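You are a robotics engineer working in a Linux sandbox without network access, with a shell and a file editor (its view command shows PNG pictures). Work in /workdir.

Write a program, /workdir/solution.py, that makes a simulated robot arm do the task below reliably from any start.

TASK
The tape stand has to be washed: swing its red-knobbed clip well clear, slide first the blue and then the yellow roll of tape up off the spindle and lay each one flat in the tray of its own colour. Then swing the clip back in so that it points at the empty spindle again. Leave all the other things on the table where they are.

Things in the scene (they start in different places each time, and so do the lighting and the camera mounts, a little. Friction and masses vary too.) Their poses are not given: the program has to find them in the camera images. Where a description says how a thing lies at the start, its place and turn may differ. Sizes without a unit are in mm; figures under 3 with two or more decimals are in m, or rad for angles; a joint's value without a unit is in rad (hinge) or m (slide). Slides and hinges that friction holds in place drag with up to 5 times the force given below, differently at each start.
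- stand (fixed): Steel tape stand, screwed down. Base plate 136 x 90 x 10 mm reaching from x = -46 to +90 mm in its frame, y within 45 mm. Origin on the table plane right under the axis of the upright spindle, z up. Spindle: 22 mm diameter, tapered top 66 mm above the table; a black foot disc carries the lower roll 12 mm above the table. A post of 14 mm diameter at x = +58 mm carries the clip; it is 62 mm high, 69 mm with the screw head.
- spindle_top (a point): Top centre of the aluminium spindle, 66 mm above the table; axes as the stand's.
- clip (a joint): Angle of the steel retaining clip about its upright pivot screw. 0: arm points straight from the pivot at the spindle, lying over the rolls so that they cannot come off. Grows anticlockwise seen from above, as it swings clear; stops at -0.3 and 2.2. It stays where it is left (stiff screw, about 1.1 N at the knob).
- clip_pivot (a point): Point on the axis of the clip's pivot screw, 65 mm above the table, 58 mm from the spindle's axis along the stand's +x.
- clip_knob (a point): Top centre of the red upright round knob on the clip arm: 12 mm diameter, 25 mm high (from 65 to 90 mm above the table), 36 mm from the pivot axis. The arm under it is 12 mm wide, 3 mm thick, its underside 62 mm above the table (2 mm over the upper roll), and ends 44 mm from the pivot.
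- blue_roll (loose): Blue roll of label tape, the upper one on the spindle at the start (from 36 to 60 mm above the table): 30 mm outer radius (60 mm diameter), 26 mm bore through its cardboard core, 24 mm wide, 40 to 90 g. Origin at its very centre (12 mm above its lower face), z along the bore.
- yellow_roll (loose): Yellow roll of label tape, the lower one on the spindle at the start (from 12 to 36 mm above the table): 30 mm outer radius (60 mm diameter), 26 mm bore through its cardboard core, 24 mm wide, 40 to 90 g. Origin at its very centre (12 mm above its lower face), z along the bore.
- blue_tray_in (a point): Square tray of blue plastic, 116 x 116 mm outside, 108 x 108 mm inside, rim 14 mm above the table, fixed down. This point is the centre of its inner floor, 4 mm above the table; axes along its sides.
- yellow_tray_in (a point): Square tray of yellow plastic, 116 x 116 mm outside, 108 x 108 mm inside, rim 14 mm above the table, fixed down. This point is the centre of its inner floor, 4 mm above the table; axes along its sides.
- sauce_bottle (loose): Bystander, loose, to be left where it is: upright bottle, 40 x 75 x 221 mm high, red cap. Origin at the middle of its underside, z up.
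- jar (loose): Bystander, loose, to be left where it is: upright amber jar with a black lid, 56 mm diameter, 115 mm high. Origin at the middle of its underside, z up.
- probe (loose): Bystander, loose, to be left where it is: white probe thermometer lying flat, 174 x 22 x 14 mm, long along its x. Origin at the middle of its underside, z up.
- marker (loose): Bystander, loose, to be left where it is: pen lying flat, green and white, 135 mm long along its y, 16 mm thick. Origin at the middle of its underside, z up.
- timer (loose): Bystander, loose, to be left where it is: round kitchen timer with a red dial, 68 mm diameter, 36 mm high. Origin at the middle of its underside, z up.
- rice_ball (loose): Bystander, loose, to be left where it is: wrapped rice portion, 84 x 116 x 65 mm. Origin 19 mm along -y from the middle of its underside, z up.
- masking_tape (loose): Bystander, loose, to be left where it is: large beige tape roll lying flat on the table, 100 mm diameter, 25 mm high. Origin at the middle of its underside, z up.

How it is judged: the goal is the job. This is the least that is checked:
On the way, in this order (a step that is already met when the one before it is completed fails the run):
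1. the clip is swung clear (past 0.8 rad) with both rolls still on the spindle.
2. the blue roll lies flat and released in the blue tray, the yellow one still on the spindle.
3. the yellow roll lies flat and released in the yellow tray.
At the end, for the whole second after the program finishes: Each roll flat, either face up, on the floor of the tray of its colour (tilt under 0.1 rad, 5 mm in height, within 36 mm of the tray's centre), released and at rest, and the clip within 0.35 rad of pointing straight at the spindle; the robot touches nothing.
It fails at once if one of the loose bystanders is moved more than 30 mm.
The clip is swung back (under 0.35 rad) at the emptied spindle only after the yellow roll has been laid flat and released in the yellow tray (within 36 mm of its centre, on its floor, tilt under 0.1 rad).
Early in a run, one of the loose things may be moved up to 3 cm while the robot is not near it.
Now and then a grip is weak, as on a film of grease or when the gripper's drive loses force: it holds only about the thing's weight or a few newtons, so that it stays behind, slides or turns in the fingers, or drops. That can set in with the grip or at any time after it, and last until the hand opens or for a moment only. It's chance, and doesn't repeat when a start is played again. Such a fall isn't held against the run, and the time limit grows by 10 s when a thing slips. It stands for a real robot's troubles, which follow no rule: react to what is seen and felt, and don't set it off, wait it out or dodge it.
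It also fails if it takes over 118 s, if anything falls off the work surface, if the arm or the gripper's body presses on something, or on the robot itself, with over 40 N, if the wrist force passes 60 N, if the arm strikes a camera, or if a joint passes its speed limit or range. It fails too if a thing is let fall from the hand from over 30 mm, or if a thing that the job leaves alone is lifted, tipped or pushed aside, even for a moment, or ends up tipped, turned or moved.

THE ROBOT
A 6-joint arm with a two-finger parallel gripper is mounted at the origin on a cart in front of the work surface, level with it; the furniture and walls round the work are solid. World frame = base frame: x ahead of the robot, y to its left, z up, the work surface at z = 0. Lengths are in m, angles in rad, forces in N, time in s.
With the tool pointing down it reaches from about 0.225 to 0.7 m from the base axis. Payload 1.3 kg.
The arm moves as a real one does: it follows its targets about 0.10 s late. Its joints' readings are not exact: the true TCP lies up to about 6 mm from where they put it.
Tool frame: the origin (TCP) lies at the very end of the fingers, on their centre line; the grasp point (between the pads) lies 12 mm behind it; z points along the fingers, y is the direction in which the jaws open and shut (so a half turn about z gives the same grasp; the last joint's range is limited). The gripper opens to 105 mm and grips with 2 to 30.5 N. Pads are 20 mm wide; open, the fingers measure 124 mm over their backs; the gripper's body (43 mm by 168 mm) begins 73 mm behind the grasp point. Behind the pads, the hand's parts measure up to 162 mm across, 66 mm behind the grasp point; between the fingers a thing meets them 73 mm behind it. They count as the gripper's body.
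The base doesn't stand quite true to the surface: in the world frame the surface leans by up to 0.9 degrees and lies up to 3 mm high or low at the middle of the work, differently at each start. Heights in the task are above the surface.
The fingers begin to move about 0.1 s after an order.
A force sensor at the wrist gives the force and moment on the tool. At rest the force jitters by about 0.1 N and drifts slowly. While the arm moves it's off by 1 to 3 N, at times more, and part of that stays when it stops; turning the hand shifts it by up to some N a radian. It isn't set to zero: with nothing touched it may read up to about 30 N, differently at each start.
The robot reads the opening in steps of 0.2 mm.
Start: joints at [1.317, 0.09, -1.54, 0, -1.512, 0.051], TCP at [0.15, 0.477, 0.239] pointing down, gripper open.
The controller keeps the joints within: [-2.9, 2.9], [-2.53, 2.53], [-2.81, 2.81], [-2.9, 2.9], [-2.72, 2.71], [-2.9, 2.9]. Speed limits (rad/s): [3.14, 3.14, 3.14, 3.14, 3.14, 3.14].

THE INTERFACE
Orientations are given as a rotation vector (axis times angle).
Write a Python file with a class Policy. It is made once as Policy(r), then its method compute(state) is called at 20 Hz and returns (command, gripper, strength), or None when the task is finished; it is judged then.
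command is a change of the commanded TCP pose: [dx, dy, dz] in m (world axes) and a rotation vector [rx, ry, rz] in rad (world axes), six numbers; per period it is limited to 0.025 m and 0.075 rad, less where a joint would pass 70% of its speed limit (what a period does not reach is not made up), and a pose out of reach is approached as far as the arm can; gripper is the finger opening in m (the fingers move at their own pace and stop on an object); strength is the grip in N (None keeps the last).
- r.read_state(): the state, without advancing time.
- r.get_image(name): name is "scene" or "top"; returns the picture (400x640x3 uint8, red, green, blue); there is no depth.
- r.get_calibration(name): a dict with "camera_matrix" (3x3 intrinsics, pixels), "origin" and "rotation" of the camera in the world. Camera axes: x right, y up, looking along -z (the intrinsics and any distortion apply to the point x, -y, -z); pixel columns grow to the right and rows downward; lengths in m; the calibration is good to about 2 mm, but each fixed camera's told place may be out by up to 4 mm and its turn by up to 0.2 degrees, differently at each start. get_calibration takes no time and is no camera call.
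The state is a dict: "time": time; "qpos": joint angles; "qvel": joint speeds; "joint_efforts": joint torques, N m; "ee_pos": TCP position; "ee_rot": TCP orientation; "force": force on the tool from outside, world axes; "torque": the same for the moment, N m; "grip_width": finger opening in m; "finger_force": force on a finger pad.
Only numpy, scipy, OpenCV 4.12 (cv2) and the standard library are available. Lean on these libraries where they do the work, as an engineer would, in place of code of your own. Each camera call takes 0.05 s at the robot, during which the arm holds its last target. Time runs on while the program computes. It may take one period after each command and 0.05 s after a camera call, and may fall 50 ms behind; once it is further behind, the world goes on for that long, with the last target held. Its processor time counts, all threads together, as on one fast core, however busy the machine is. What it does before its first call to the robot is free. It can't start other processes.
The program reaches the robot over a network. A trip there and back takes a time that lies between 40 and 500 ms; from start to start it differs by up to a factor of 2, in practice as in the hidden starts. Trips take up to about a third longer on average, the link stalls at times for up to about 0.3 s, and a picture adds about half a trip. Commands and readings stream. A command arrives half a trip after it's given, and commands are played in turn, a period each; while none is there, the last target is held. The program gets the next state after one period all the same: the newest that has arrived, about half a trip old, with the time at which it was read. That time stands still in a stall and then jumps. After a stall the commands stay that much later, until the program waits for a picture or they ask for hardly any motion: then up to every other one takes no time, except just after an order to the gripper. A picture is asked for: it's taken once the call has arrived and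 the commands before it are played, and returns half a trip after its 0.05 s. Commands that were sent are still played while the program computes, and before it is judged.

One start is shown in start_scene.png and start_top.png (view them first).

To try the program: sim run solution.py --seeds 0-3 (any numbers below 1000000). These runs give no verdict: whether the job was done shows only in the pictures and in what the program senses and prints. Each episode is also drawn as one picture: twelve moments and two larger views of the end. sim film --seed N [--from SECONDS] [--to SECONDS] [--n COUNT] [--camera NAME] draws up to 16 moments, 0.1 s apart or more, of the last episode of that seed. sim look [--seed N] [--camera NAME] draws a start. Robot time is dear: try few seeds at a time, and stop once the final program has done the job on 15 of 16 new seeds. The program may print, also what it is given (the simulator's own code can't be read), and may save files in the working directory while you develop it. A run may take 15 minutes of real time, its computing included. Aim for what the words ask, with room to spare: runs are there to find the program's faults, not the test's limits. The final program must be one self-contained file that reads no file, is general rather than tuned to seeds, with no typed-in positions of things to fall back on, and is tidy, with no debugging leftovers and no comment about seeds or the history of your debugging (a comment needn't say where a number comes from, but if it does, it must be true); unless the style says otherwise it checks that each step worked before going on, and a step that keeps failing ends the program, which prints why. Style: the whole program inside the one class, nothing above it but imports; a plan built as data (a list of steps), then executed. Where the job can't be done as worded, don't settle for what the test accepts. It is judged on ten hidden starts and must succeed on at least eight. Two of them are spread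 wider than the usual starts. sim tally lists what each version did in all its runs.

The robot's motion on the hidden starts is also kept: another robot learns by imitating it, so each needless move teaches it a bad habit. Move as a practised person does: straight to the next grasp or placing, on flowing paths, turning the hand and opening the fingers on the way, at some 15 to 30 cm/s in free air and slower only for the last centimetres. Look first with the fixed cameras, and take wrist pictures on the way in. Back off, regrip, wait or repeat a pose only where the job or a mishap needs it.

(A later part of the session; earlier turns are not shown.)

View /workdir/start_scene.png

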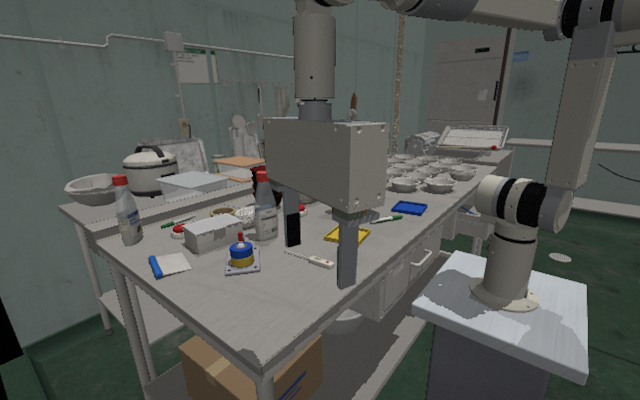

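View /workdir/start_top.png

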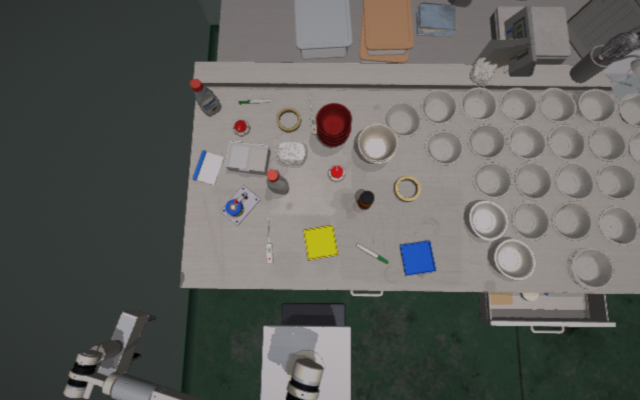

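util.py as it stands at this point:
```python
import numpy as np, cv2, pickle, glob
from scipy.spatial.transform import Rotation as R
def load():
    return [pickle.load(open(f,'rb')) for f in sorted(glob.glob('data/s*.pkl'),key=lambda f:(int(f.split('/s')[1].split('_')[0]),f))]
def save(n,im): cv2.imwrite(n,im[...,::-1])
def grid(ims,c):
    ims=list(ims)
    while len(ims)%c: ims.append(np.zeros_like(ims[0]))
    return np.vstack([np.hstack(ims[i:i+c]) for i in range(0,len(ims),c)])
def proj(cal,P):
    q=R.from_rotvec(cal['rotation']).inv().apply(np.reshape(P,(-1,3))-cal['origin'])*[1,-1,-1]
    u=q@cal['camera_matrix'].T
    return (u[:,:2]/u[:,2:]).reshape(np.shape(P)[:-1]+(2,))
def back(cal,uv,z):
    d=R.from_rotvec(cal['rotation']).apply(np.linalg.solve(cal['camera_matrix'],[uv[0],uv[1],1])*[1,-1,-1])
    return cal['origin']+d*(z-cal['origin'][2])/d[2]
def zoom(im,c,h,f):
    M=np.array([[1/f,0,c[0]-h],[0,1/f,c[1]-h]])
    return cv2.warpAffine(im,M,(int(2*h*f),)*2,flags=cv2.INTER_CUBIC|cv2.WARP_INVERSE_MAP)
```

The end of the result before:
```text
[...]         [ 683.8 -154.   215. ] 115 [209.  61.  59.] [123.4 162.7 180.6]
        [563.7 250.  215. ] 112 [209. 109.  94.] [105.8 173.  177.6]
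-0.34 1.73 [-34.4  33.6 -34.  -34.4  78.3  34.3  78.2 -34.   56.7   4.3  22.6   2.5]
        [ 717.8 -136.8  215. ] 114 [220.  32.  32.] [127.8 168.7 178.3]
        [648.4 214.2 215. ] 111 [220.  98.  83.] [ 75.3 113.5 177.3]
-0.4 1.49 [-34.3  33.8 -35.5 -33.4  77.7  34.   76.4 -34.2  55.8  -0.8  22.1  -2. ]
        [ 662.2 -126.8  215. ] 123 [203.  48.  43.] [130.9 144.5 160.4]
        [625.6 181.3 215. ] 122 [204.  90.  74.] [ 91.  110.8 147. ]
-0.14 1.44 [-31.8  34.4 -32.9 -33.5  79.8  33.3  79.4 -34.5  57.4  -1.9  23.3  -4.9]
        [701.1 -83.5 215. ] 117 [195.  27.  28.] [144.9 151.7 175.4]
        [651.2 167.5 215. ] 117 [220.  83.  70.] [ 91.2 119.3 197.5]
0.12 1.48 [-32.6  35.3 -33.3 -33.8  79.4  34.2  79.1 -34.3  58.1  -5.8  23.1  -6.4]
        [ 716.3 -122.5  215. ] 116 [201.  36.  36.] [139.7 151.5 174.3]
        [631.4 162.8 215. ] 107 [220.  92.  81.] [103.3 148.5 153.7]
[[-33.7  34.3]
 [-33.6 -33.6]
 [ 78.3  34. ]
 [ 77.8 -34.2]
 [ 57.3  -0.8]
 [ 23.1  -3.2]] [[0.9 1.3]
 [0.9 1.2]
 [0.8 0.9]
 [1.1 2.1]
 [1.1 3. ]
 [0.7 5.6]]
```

```bash
cd /workdir; mkdir -p exp; cat > exp1.py <<'E'
import numpy as np, cv2, pickle, time
from scipy import ndimage
from scipy.spatial.transform import Rotation as R
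def proj(cal,P):
    q=R.from_rotvec(cal['rotation']).inv().apply(np.reshape(P,(-1,3))-cal['origin'])*[1,-1,-1]
    u=q@cal['camera_matrix'].T
    return (u[:,:2]/u[:,2:]).reshape(np.shape(P)[:-1]+(2,))
def back(cal,uv,z):
    d=R.from_rotvec(cal['rotation']).apply(np.linalg.solve(cal['camera_matrix'],[uv[0],uv[1],1])*[1,-1,-1])
    return cal['origin']+d*(z-cal['origin'][2])/d[2]
def peak(sc,uv,rad=2.2):
    yy,xx=np.mgrid[int(uv[1])-5:int(uv[1])+7,int(uv[0])-5:int(uv[0])+7]
    p=sc[yy,xx]
    for _ in range(6):
        w=np.maximum(p,0)*np.exp(-((xx-uv[0])**2+(yy-uv[1])**2)/(2*(rad*.7)**2))
        uv=np.array([(w*xx).sum(),(w*yy).sum()])/w.sum()
    return uv
class Policy:
    def __init__(s,r):
        s.r=r;s.log=[];s.pics=[];s.tag=''
        s.st=r.read_state();s.cal={n:r.get_calibration(n) for n in('top','scene')}
        im=s.pic('top');cal=s.cal['top'];f=im.astype(np.float32)
        h=cv2.cvtColor(im,cv2.COLOR_RGB2HSV)
        n,l,st,c=cv2.connectedComponentsWithStats(cv2.inRange(h,(100,100,60),(125,255,255)))
        i=[i for i in range(1,n) if 100<st[i,4]<330 and abs(st[i,2]-st[i,3])<5][0]
        white=f.min(2); sp=back(cal,peak(white-np.median(white[l==i])-40,c[i]),.064)
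        g=f.mean(2);cl=cv2.morphologyEx(g,cv2.MORPH_CLOSE,np.ones((5,5)));dark=(cl-g)/(cl+1)
        P=np.array([[-.034,.034,.011],[-.034,-.034,.011],[.078,.034,.011],[.078,-.034,.011],[.058,0,.069]])
        A=np.arange(-1.8,1.8,.02)
        s.a=A[np.argmax([ndimage.map_coordinates(dark,proj(cal,R.from_euler('z',a).apply(P)+[sp[0],sp[1],0]).T[::-1],order=1).sum() for a in A])]
        s.sp=sp*[1,1,0]
        Rm=R.from_rotvec(s.st['ee_rot']);s.R=Rm;x=Rm.apply([1,0,0])
        s.p=np.r_[s.st['ee_pos'],np.arctan2(x[1],x[0])];s.g=.105;s.f=10;s.gen=s.run()
    def pic(s,n):
        im=s.r.get_image(n);s.pics.append((n,im,s.r.read_state(),s.tag));return im
    def step(s,p):
        Rn=R.from_euler('xz',[np.pi,p[3]]);c=np.r_[p[:3]-s.p[:3],(Rn*s.R.inv()).as_rotvec()];s.p=p;s.R=Rn
        return c,s.g,s.f
    def go(s,x,y,z,da,v=.25):
        p1=np.r_[s.sp+R.from_euler('z',s.a).apply([x,y,z]),s.a+da];p0=s.p
        n=int(max(np.linalg.norm((p1-p0)[:3])/v*1.5,abs(p1[3]-p0[3])/1.2*1.5,.35)*20)
        for t in np.linspace(0,1,n+1)[1:]: yield s.step(p0+(p1-p0)*t*t*(3-2*t))
    def wait(s,n):
        for _ in range(n): yield s.step(s.p)
    def run(s):
        s.g=.04
        yield from s.go(.022,0,.24,0)
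        yield from s.go(.022,0,.11,0)
        yield from s.wait(3);s.tag='hover';s.pic('scene');s.pic('top');s.g=.085
        for k,da in enumerate((.6,-.6)):
            s.tag='';yield from s.go(0,0,.11 if k==0 else .08,da)
            yield from s.go(0,0,.046,da,.12)
            s.tag='pre%d'%k;yield from s.wait(8)
            s.g=0;s.tag='grip%d'%k;yield from s.wait(22);s.pic('scene');s.g=.085;s.tag='';yield from s.wait(8)
            yield from s.go(0,0,.08,da)
        yield from s.go(-.02,0,.08,0);s.g=0.0;yield from s.go(-.02,0,.11,0);yield from s.wait(10)
        yield from s.go(.058,0,.11,0);yield from s.go(.058,0,.083,0);yield from s.wait(8)
        f0=s.st['force'][2];s.tag='touch'
        while s.st['force'][2]-f0<3 and s.p[2]>.05: yield s.step(s.p-[0,0,.0004,0])
        yield from s.wait(10);s.pic('scene');s.tag=''
        yield from s.go(.058,0,.11,0)
        pickle.dump(dict(log=s.log,pics=s.pics,cal=s.cal,sp=s.sp,a=s.a),open('/workdir/exp/e%d.pkl'%(s.sp[0]*1e5),'wb'));print(s.sp,s.a)
    def compute(s,st):
        s.st=st;s.log.append((st,s.p.copy(),s.g,s.tag));return next(s.gen,None)
E
sim run exp1.py --seeds 0-2
```

```text
seed 0: ran (25.51 s)
  peaks (forces smoothed over 0.04 s; joint_speed as a share of its limit): {'wrist_N': 16.37, 'joint_speed': 0.39}
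  printed:
    [ 0.47747491 -0.41762146  0.        ] -0.9199999999999993
seed 1: ran (21.42 s)
  peaks (forces smoothed over 0.04 s; joint_speed as a share of its limit): {'wrist_N': 14.14, 'joint_speed': 0.41}
  printed:
    [0.4208138 0.2214413 0.       ] 1.1000000000000025
seed 2: ran (24.17 s)
  peaks (forces smoothed over 0.04 s; joint_speed as a share of its limit): {'wrist_N': 16.53, 'joint_speed': 0.39}
  printed:
    [ 0.50308861 -0.09588988  0.        ] -0.7399999999999991
seed 0 drawn, picture: /workdir/pics/film_23_0.png
seed 1 drawn, picture: /workdir/pics/film_23_1.png
seed 2 drawn, picture: /workdir/pics/film_23_2.png
3 run
```

```bash
cd /workdir; cat > c.py <<'E'
from util import *
import sys
np.set_printoptions(precision=1,suppress=True,linewidth=200)
ims=[]
for f in sorted(glob.glob('exp/e*.pkl')):
    d=pickle.load(open(f,'rb'));print(f,d['sp']*1000,d['a'])
    L=d['log']
    for k in(0,1):
        pre=[l for l in L if l[3]=='pre%d'%k][-1];G=[l for l in L if l[3]=='grip%d'%k]
        Rm=R.from_rotvec(pre[0]['ee_rot']).inv()
        print(' pre err',(pre[0]['ee_pos']-pre[1][:3])*1000)
        for g in (G[::2] if len(sys.argv)>1 else G[-1:]):print('  ',round(g[0]['time'],2),round(g[0]['grip_width']*1000,1),round(g[0]['finger_force'],1),Rm.apply(g[0]['force']-pre[0]['force']),Rm.apply(g[0]['torque']-pre[0]['torque'])*1000,Rm.apply(g[0]['ee_pos']-pre[0]['ee_pos'])*1000)
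    T=[l for l in L if l[3]=='touch']
    for g in (T[-22:] if len(sys.argv)>1 else T[-1:]):print('  t',round(g[0]['time'],2),round(g[1][2]*1000,1),round(g[0]['ee_pos'][2]*1000,1),g[0]['force']-T[0][0]['force'])
    for n,im,st,tag in d['pics'][1:]:
        c=proj(d['cal'][n],d['sp']+[0,0,.08]);z=zoom(im,c,48,4)
        Rm=R.from_rotvec(st['ee_rot']);w=st['grip_width']/2
        for s in(-1,1):
          for x in(-.01,.01):
            for y in (w,w+.0095):
              cv2.circle(z,tuple(np.round((proj(d['cal'][n],st['ee_pos']+Rm.apply([x,s*y,0]))-c+48)*4).astype(int).tolist()),2,(0,255,0),-1)
        ims.append(z)
save('v.png',grid(ims,5))
E
python3 c.py v
```

View /workdir/v.png

View /workdir/pics/film_23_0.png

```text
exp/e42081.pkl [420.8 221.4   0. ] 1.1000000000000025
 pre err [0.  0.6 1.1]
   6.07 85.0 0.0 [-0.1  0.1  0. ] [-4.3 -1.9  1.9] [0.  0.1 0. ]
   6.17 85.0 0.0 [-0.3 -0.   0. ] [2.2 1.3 8.3] [0.  0.1 0. ]
   6.27 85.0 0.0 [ 0.  -0.2  0. ] [ 3.  -1.3  2.4] [-0.1  0.1  0. ]
   6.37 84.7 0.0 [-0.2 -0.2  0.1] [6.5 4.5 2.4] [-0.1  0.1  0. ]
   6.47 69.2 0.0 [ 0.1 -0.1  0. ] [ 6.3 -0.3 -3.9] [-0.1  0.1  0. ]
   6.57 58.3 10.0 [0.1 0.3 0.6] [-1.  -5.1  4.6] [-0.1  0.2  0. ]
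   6.67 58.3 10.0 [0.  0.1 0.1] [3.1 8.4 3.9] [-0.1  0.1  0. ]
   6.72 58.3 10.0 [-0.2  0.1 -0.3] [ 46.5 -12.1  -4.3] [-0.1  0.2  0. ]
   6.87 58.3 10.0 [-0.   0.2  0. ] [ 31.6 -12.9  -2.2] [-0.1  0.2  0. ]
   6.97 58.3 10.0 [-0.1  0.3 -0.2] [32.6 -4.1 -2.4] [-0.   0.2  0. ]
   7.07 58.3 10.0 [0.1 0.2 0. ] [30.6 -9.9  0.2] [-0.1  0.2  0. ]
 pre err [-0.2  0.3  1.6]
   10.58 85.0 0.0 [-0.1  0.1 -0.2] [-3.4 -9.4 -3.1] [ 0.3 -0.1  0.2]
   10.68 85.0 0.0 [-0.1  0.1 -0.1] [-2.8 -8.2  3.9] [ 0.4 -0.1  0.2]
   10.79 85.0 0.0 [-0.1  0.2 -0.3] [-9.7 -2.2  3.1] [ 0.4 -0.2  0.2]
   10.88 85.0 0.0 [-0.   0.1 -0.1] [-12.6  -2.2   3.8] [ 0.4 -0.2  0.2]
   10.99 69.2 0.0 [ 0.1  0.2 -0. ] [-13.7   2.4   0.9] [ 0.4 -0.2  0.2]
   11.07 58.3 10.0 [-0.3  5.  -0.9] [-841.5   14.6    8.1] [0.7 1.4 0.1]
   11.19 58.3 10.0 [-0.4  5.4 -1.2] [-938.4  -51.3   -4.6] [0.7 1.4 0.1]
   11.29 58.3 10.0 [-0.2  5.7 -1.3] [-938.   -43.8    3.6] [0.7 1.4 0.1]
   11.36 58.3 10.0 [-0.4  5.5 -1.4] [-944.4  -51.9   -4.8] [0.7 1.4 0.1]
   11.49 58.3 10.0 [-0.4  5.5 -1.1] [-945.6  -44.1   -5.9] [0.7 1.4 0.1]
   11.59 58.3 10.0 [-0.6  5.6 -1.2] [-947.2  -51.6   -1.6] [0.7 1.4 0.1]
  t 18.09 63.0 67.0 [ 0.4 -0.1  0.3]
  t 18.15 62.6 66.5 [ 0.3 -0.   0.2]
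  t 18.2 62.2 66.1 [ 0.4 -0.1  0.5]
  t 18.24 61.8 65.8 [ 0.4 -0.   0.5]
  t 18.3 61.4 65.3 [0.4 0.  0.2]
  t 18.33 61.0 65.1 [ 0.4 -0.2  0.2]
  t 18.38 60.6 64.7 [0.1 0.2 0.5]
  t 18.44 60.2 64.2 [-0.   0.1  0.5]
  t 18.47 59.8 64.0 [ 0.1 -0.1  0.5]
  t 18.55 59.4 63.3 [0.1 0.1 0.3]
  t 18.58 59.0 63.1 [0.2 0.  0.1]
  t 18.63 58.6 62.9 [-0.4 -0.2  2.7]
  t 18.68 58.6 62.9 [-1.4 -0.9  3.8]
  t 18.75 58.6 62.8 [-2.9 -1.9  6. ]
  t 18.79 58.6 62.8 [-3.9 -2.1  7.7]
  t 18.84 58.6 62.8 [-4.6 -2.4  8.9]
  t 18.89 58.6 62.8 [-5.3 -3.  10.2]
  t 18.95 58.6 62.8 [-5.9 -3.3 11.3]
  t 18.98 58.6 62.8 [-6.3 -3.6 11.6]
  t 19.03 58.6 62.8 [-6.5 -3.8 12. ]
  t 19.07 58.6 62.8 [-6.4 -3.8 12. ]
  t 19.12 58.6 62.8 [-6.8 -3.8 11.9]
exp/e47747.pkl [ 477.5 -417.6    0. ] -0.9199999999999993
 pre err [0.1 0.7 1.1]
   9.68 85.0 0.0 [-0.2  0.4  0.1] [-2.6 -9.  -1.2] [0. 0. 0.]
   9.76 85.0 0.0 [-0.1  0.4  0.1] [-4.9  5.3  0.3] [ 0.  0. -0.]
   9.88 85.0 0.0 [-0.   0.4  0.4] [-2.9 -0.6 -3.8] [0. 0. 0.]
   9.97 83.4 0.0 [-0.2  0.3  0.1] [-4.3  5.8  2. ] [0. 0. 0.]
   10.05 71.0 0.0 [-0.1  0.4  0.3] [-6.2 -5.1  0.2] [0. 0. 0.]
   10.18 58.8 9.9 [-0.   0.1 -0.1] [  8.2 -15.4  -0.8] [ 0.1 -0.   0. ]
   10.28 58.8 9.9 [-0.   0.2 -0.1] [-1.6 -9.4 -2. ] [ 0.1 -0.   0. ]
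   10.38 58.8 9.9 [-0.   0.1 -0.2] [ 2.2 -9.5  0.7] [ 0.1 -0.   0. ]
   10.48 58.8 9.9 [-0.   0.1 -0.1] [ -0.2 -11.5  -3. ] [ 0.1 -0.   0. ]
   10.57 58.8 9.9 [-0.2  0.3 -0. ] [ -3.5 -21.5  -4. ] [ 0.1 -0.  -0. ]
   10.65 58.8 9.9 [-0.1  0.  -0.1] [  2.6 -18.    2.4] [ 0.1 -0.  -0. ]
 pre err [0.1 0.8 1.4]
   14.13 85.0 0.0 [-0.1 -0.2  0.1] [ 8.1 -9.3 -2.7] [ 0. -0.  0.]
   14.24 85.0 0.0 [-0.  -0.1 -0.2] [ 7.2 -4.8 -4.2] [ 0.1 -0.1  0. ]
   14.33 85.0 0.0 [-0.  -0.1 -0. ] [ 7.9 -4.7 -4. ] [ 0.1 -0.1  0. ]
   14.43 84.1 0.0 [ 0.3 -0.1  0.2] [ 2.7 -0.  -2.2] [ 0.1 -0.1  0. ]
   14.53 67.6 0.0 [ 0.1 -0.3 -0.2] [ 5.  -3.1  0.1] [ 0.1 -0.1  0. ]
   14.64 59.2 10.0 [0.4 0.2 0.5] [-45.8  20.2  -0.6] [ 0.2 -0.   0. ]
   14.75 59.2 10.0 [0.3 0.3 0.3] [-49.1  35.7  -0.7] [ 0.2 -0.   0. ]
   14.84 59.2 10.0 [0.4 0.2 0.3] [-52.4  28.5  -3.2] [ 0.2 -0.   0. ]
   14.94 59.2 10.0 [0.4 0.3 0.3] [-51.9  26.8  -9.3] [ 0.2 -0.   0. ]
   15.02 59.2 10.0 [0.3 0.4 0.3] [-45.9  27.3  -3.5] [ 0.2 -0.   0. ]
   15.12 59.2 10.0 [0.2 0.3 0.3] [-55.9  34.3  -1.3] [ 0.2 -0.   0. ]
  t 22.15 57.8 62.2 [-0.4  0.4 -0.4]
  t 22.15 57.4 62.2 [-0.4  0.4 -0.4]
  t 22.15 57.0 62.2 [-0.4  0.4 -0.4]
  t 22.38 56.6 60.4 [-0.   0.6 -0.2]
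  t 22.41 56.2 60.3 [-0.   0.4 -0.3]
  t 22.48 55.8 60.2 [ 0.1  0.4 -0.2]
  t 22.52 55.4 60.2 [-0.2  0.7 -0.1]
  t 22.57 55.0 60.2 [-0.2  0.4 -0. ]
  t 22.62 54.6 59.9 [-0.2  0.1 -0.2]
  t 22.68 54.2 59.8 [-0.7  0.5  2.1]
  t 22.73 53.8 59.9 [-1.4  1.2  1.8]
  t 22.77 53.4 59.8 [-1.9  1.9  3.9]
  t 22.83 53.4 59.8 [-2.7  3.1  5.8]
  t 22.87 53.4 59.8 [-2.9  3.6  6.5]
  t 22.93 53.4 59.8 [-3.7  4.1  7.6]
  t 22.96 53.4 59.7 [-4.4  4.5  8.1]
  t 23.02 53.4 59.7 [-4.8  5.   9.5]
  t 23.07 53.4 59.7 [-5.2  5.2 10.4]
  t 23.12 53.4 59.7 [-5.7  5.7 11.1]
  t 23.16 53.4 59.7 [-6.4  6.2 12. ]
  t 23.2 53.4 59.7 [-6.7  6.6 12.5]
  t 23.27 53.4 59.7 [-6.9  7.  12.7]
exp/e50308.pkl [503.1 -95.9   0. ] -0.7399999999999991
 pre err [-0.2  0.7  1.1]
   8.12 85.0 0.0 [ 0.4 -0.  -0.2] [-1.7  0.6 -3.4] [ 0.2 -0.   0. ]
   8.25 85.0 0.0 [-0.   0.1  0.1] [-0.6  4.4 -6. ] [ 0.3 -0.   0. ]
   8.35 85.0 0.0 [0.2 0.1 0. ] [ 0.2  5.9 -4.7] [ 0.3 -0.   0. ]
   8.45 85.0 0.0 [0.2 0.2 0.2] [ 0.9 -1.1 -2. ] [ 0.3 -0.   0. ]
   8.5 83.4 0.0 [0.3 0.1 0.3] [-1.9  3.8 -0.8] [ 0.3 -0.   0. ]
   8.65 58.3 10.0 [ 0.5 -0.4  0.1] [27.4 27.  -3.8] [ 0.3 -0.1  0. ]
   8.72 58.3 10.0 [ 0.3  0.2 -0.1] [0.1 3.7 1.1] [ 0.3 -0.1  0. ]
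   8.85 58.3 10.0 [0.3 0.2 0. ] [-8.7  7.  -5.6] [ 0.3 -0.1  0. ]
   8.93 58.3 10.0 [ 0.5  0.2 -0.1] [-7.4  5.3  1. ] [ 0.3 -0.1  0. ]
   9.03 58.3 10.0 [0.1 0.3 0. ] [-3.1  6.7 -1.4] [ 0.3 -0.1  0. ]
   9.16 58.3 10.0 [0.4 0.3 0.1] [-10.9   1.1  -6.1] [ 0.3 -0.1  0. ]
 pre err [-0.1  0.7  1.8]
   12.69 85.0 0.0 [ 0.1 -0.3 -0.6] [15.6  6.2 -3.3] [ 0.1 -0.2  0.4]
   12.79 85.0 0.0 [-0.1 -0.2 -0.4] [13.4 15.3 -6.9] [ 0.2 -0.4  0.4]
   12.88 85.0 0.0 [-0.  -0.2 -0.4] [ 8.8  6.6 -3.7] [ 0.2 -0.4  0.4]
   12.99 85.0 0.0 [ 0.1 -0.3 -0.5] [10.4  1.3 -1.1] [ 0.2 -0.4  0.4]
   13.09 74.1 0.0 [-0.2 -0.2 -0.4] [6.5 2.2 3.7] [ 0.2 -0.4  0.4]
   13.18 59.0 10.0 [  1.2  11.4 -11.4] [-2463.5   306.9    44.2] [0.6 2.7 0.9]
   13.28 59.0 10.0 [  1.2  10.8 -11.5] [-2224.2   300.8    43.8] [0.6 2.7 0.9]
   13.37 59.0 10.0 [  1.2  11.  -11.3] [-2226.5   307.7    38.8] [0.6 2.7 1. ]
   13.47 59.0 10.0 [  1.3  10.7 -11.1] [-2225.1   304.     37.6] [0.6 2.7 0.9]
   13.58 59.0 10.0 [  1.4  10.9 -11.3] [-2226.4   304.6    42. ] [0.6 2.7 0.9]
   13.68 59.0 10.0 [  1.2  11.  -11.3] [-2223.2   303.1    38.2] [0.6 2.7 1. ]
  t 20.77 58.6 63.7 [-0.   0.5  0.7]
  t 20.81 58.2 63.4 [-0.1  0.3  0.7]
  t 20.86 57.8 63.0 [-0.1  0.1  0.6]
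  t 20.92 57.4 62.5 [0.1 0.4 0.9]
  t 20.96 57.0 62.2 [0.2 0.2 0.9]
  t 21.0 56.6 61.9 [0.1 0.6 0.9]
  t 21.05 56.2 61.5 [0.1 0.9 0.9]
  t 21.11 55.8 61.0 [0.1 0.8 0.8]
  t 21.17 55.4 60.5 [-0.1  0.4  1. ]
  t 21.22 55.0 60.1 [-0.2  0.8  0.9]
  t 21.27 54.6 59.7 [-0.1  0.4  0.8]
  t 21.32 54.2 59.6 [-0.9  0.7  3. ]
  t 21.37 54.2 59.5 [-1.9  0.9  3.6]
  t 21.4 54.2 59.5 [-2.4  1.1  4.6]
  t 21.45 54.2 59.5 [-3.8  1.5  6.8]
  t 21.52 54.2 59.5 [-4.8  1.9  8.5]
  t 21.57 54.2 59.4 [-5.4  2.2  9.6]
  t 21.61 54.2 59.4 [-6.1  2.4 10.5]
  t 21.67 54.2 59.4 [-7.2  2.7 12.3]
  t 21.72 54.2 59.4 [-7.7  2.7 13.3]
  t 21.73 54.2 59.4 [-7.9  3.2 13.4]
  t 21.78 54.2 59.4 [-8.5  3.2 14.2]
```

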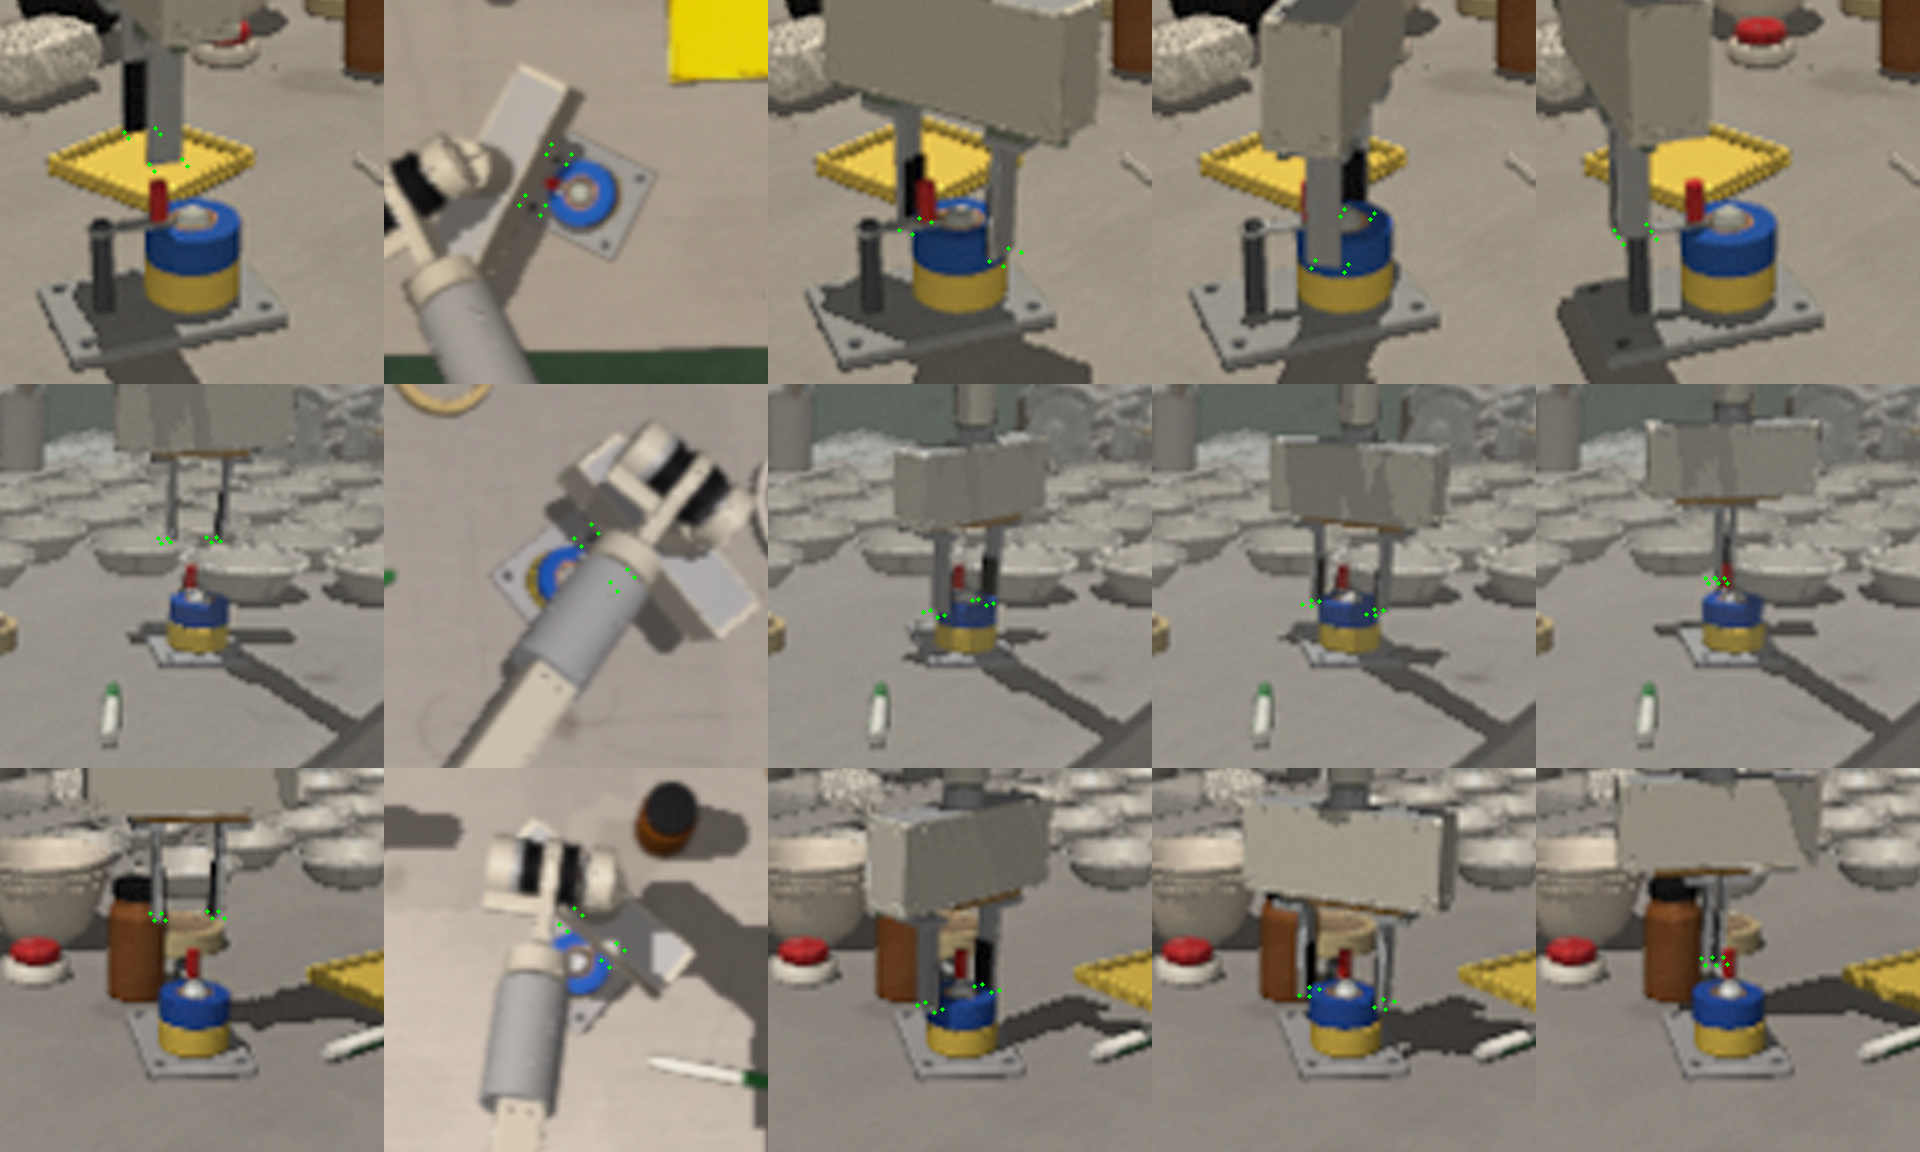

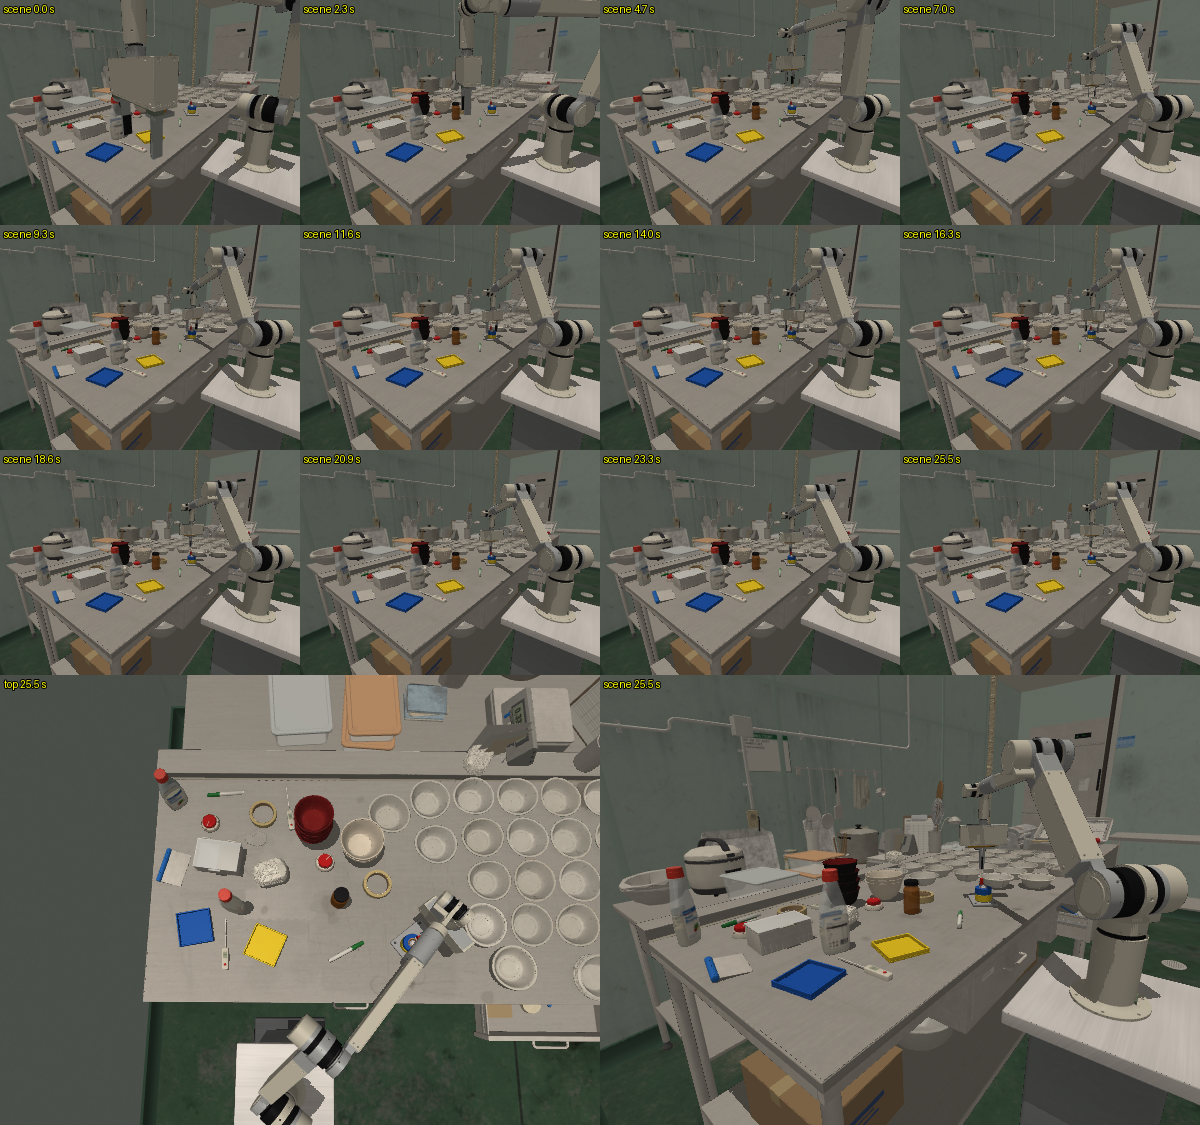

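```bash
cd /workdir; python3 - <<'E'
s=open('exp1.py').read()
a=s.index("    def run(s):");b=s.index("    def compute")
s=s[:a]+'''    def run(s):
        s.g=.04
        yield from s.go(0,0,.24,0,.4)
        yield from s.go(0,0,.073,0)
        yield from s.wait(8)
        f0=s.st['force'][2];s.tag='touch'
        while s.st['force'][2]-f0<3 and s.p[2]>.03: yield s.step(s.p-[0,0,.0007,0])
        print((s.sp*1000).round(),'z error',round(60-s.st['ee_pos'][2]*1000,1))
        yield from s.go(0,0,.08,0)
'''+s[b:]
open('exp2.py','w').write(s)
E
sim run exp2.py --seeds 0-9 | grep -v drawn; python3 - <<'E'
from util import *
from scipy.optimize import least_squares
L=[l[0] for f in glob.glob('exp/e*.pkl') for l in pickle.load(open(f,'rb'))['log']]
q=np.array([l['qpos'] for l in L]);p=np.array([l['ee_pos'] for l in L])
loc=np.c_[p[:,0]*np.cos(q[:,0])+p[:,1]*np.sin(q[:,0]),-p[:,0]*np.sin(q[:,0])+p[:,1]*np.cos(q[:,0]),p[:,2]]
print(loc[:,1].mean(),loc[:,1].std());print(np.c_[q,loc][::100].round(3))
for sg in(1,-1):
  a=q[:,1];b=q[:,1]+sg*q[:,2]
  w=loc[:,0]+1j*loc[:,2]
  for s2 in (1,-1):
    A=np.c_[np.ones(len(a)),np.exp(1j*s2*a),np.exp(1j*s2*b)];x=np.linalg.lstsq(A,w,rcond=None)[0];print(sg,s2,x.round(4),abs(x),np.abs(A@x-w).std())
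E
```

```text
seed 0: ran (8.77 s)
  peaks (forces smoothed over 0.04 s; joint_speed as a share of its limit): {'wrist_N': 10.49, 'joint_speed': 0.42}
  printed:
    [ 477. -418.    0.] z error 4.4
seed 1: ran (6.34 s)
  peaks (forces smoothed over 0.04 s; joint_speed as a share of its limit): {'wrist_N': 14.53, 'joint_speed': 0.29}
  printed:
    [421. 221.   0.] z error 1.2
seed 2: ran (7.93 s)
  peaks (forces smoothed over 0.04 s; joint_speed as a share of its limit): {'wrist_N': 18.98, 'joint_speed': 0.34}
  printed:
    [503. -96.   0.] z error 4.9
seed 3: ran (6.83 s)
  peaks (forces smoothed over 0.04 s; joint_speed as a share of its limit): {'wrist_N': 13.02, 'joint_speed': 0.24}
  printed:
    [524. 342.   0.] z error 6.1
seed 4: ran (7.34 s)
  peaks (forces smoothed over 0.04 s; joint_speed as a share of its limit): {'wrist_N': 19.15, 'joint_speed': 0.28}
  printed:
    [518.  59.   0.] z error 0.0
seed 5: ran (9.26 s)
  peaks (forces smoothed over 0.04 s; joint_speed as a share of its limit): {'wrist_N': 12.74, 'joint_speed': 0.39}
  printed:
    [ 500. -354.    0.] z error 8.4
seed 6: ran (8.17 s)
  peaks (forces smoothed over 0.04 s; joint_speed as a share of its limit): {'wrist_N': 12.14, 'joint_speed': 0.38}
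  printed:
    [ 517. -322.    0.] z error 1.1
seed 7: ran (8.73 s)
  peaks (forces smoothed over 0.04 s; joint_speed as a share of its limit): {'wrist_N': 12.24, 'joint_speed': 0.41}
  printed:
    [ 482. -366.    0.] z error 7.0
seed 8: ran (7.47 s)
  peaks (forces smoothed over 0.04 s; joint_speed as a share of its limit): {'wrist_N': 13.1, 'joint_speed': 0.34}
  printed:
    [519. -94.   0.] z error 3.3
seed 9: ran (8.77 s)
  peaks (forces smoothed over 0.04 s; joint_speed as a share of its limit): {'wrist_N': 11.81, 'joint_speed': 0.38}
  printed:
    [ 533. -374.    0.] z error 2.3
10 run
-0.02532757526471589 0.00047712630086660114
[[ 1.318e+00  9.100e-02 -1.542e+00  0.000e+00 -1.511e+00  5.100e-02
   4.990e-01 -2.500e-02  2.370e-01]
 [-1.600e-01  2.190e-01 -1.577e+00 -1.000e-03 -1.341e+00  5.800e-01
   5.320e-01 -2.600e-02  1.550e-01]
 [-1.370e-01  2.300e-01 -1.727e+00  0.000e+00 -1.181e+00  6.150e-01
   5.120e-01 -2.500e-02  8.100e-02]
 [-1.320e-01  1.910e-01 -1.699e+00 -1.000e-03 -1.245e+00  6.030e-01
   5.110e-01 -2.600e-02  1.150e-01]
 [-1.960e-01  3.980e-01 -1.571e+00 -2.000e-03 -1.169e+00  5.450e-01
   5.620e-01 -2.600e-02  5.900e-02]
 [-5.670e-01  2.150e-01 -1.393e+00 -0.000e+00 -1.527e+00  6.400e-02
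   5.420e-01 -2.500e-02  2.430e-01]
 [-6.780e-01  6.180e-01 -1.300e+00  1.000e-03 -1.222e+00 -3.590e-01
   6.340e-01 -2.500e-02  4.700e-02]
 [-6.770e-01  5.990e-01 -1.282e+00 -2.000e-03 -1.267e+00  8.440e-01
   6.320e-01 -2.600e-02  6.700e-02]
 [-6.980e-01  7.800e-01 -1.017e+00 -1.000e-03 -1.342e+00  2.220e-01
   6.910e-01 -2.500e-02  6.700e-02]
 [ 5.610e-01  8.600e-02 -1.641e+00  1.000e-03 -1.407e+00 -5.390e-01
   4.950e-01 -2.500e-02  1.930e-01]
 [ 5.370e-01  1.280e-01 -1.844e+00  3.000e-03 -1.168e+00 -6.240e-01
   4.760e-01 -2.500e-02  8.100e-02]
 [ 5.140e-01  4.400e-02 -1.864e+00  2.000e-03 -1.231e+00 -5.860e-01
   4.590e-01 -2.500e-02  1.120e-01]]
1 1 [ 0.8872+0.4013j -0.6396-0.0728j  0.1231+0.2294j] [0.97375231 0.64375448 0.26039688] 0.025451233632267874
1 -1 [ 0.0826-0.1017j  0.7214+0.4335j -0.0929+0.3701j] [0.13099307 0.84164254 0.38160387] 0.014741149357197676
-1 1 [ 0.9492+0.3609j -0.1795-0.2726j  0.1409+0.2976j] [1.01552551 0.32636127 0.32928322] 0.021182115549684608
-1 -1 [ 0.0009-0.059j  -0.0001+0.3287j  0.0019+0.471j ] [0.05901589 0.32867902 0.47103859] 0.0006911811348794842
```

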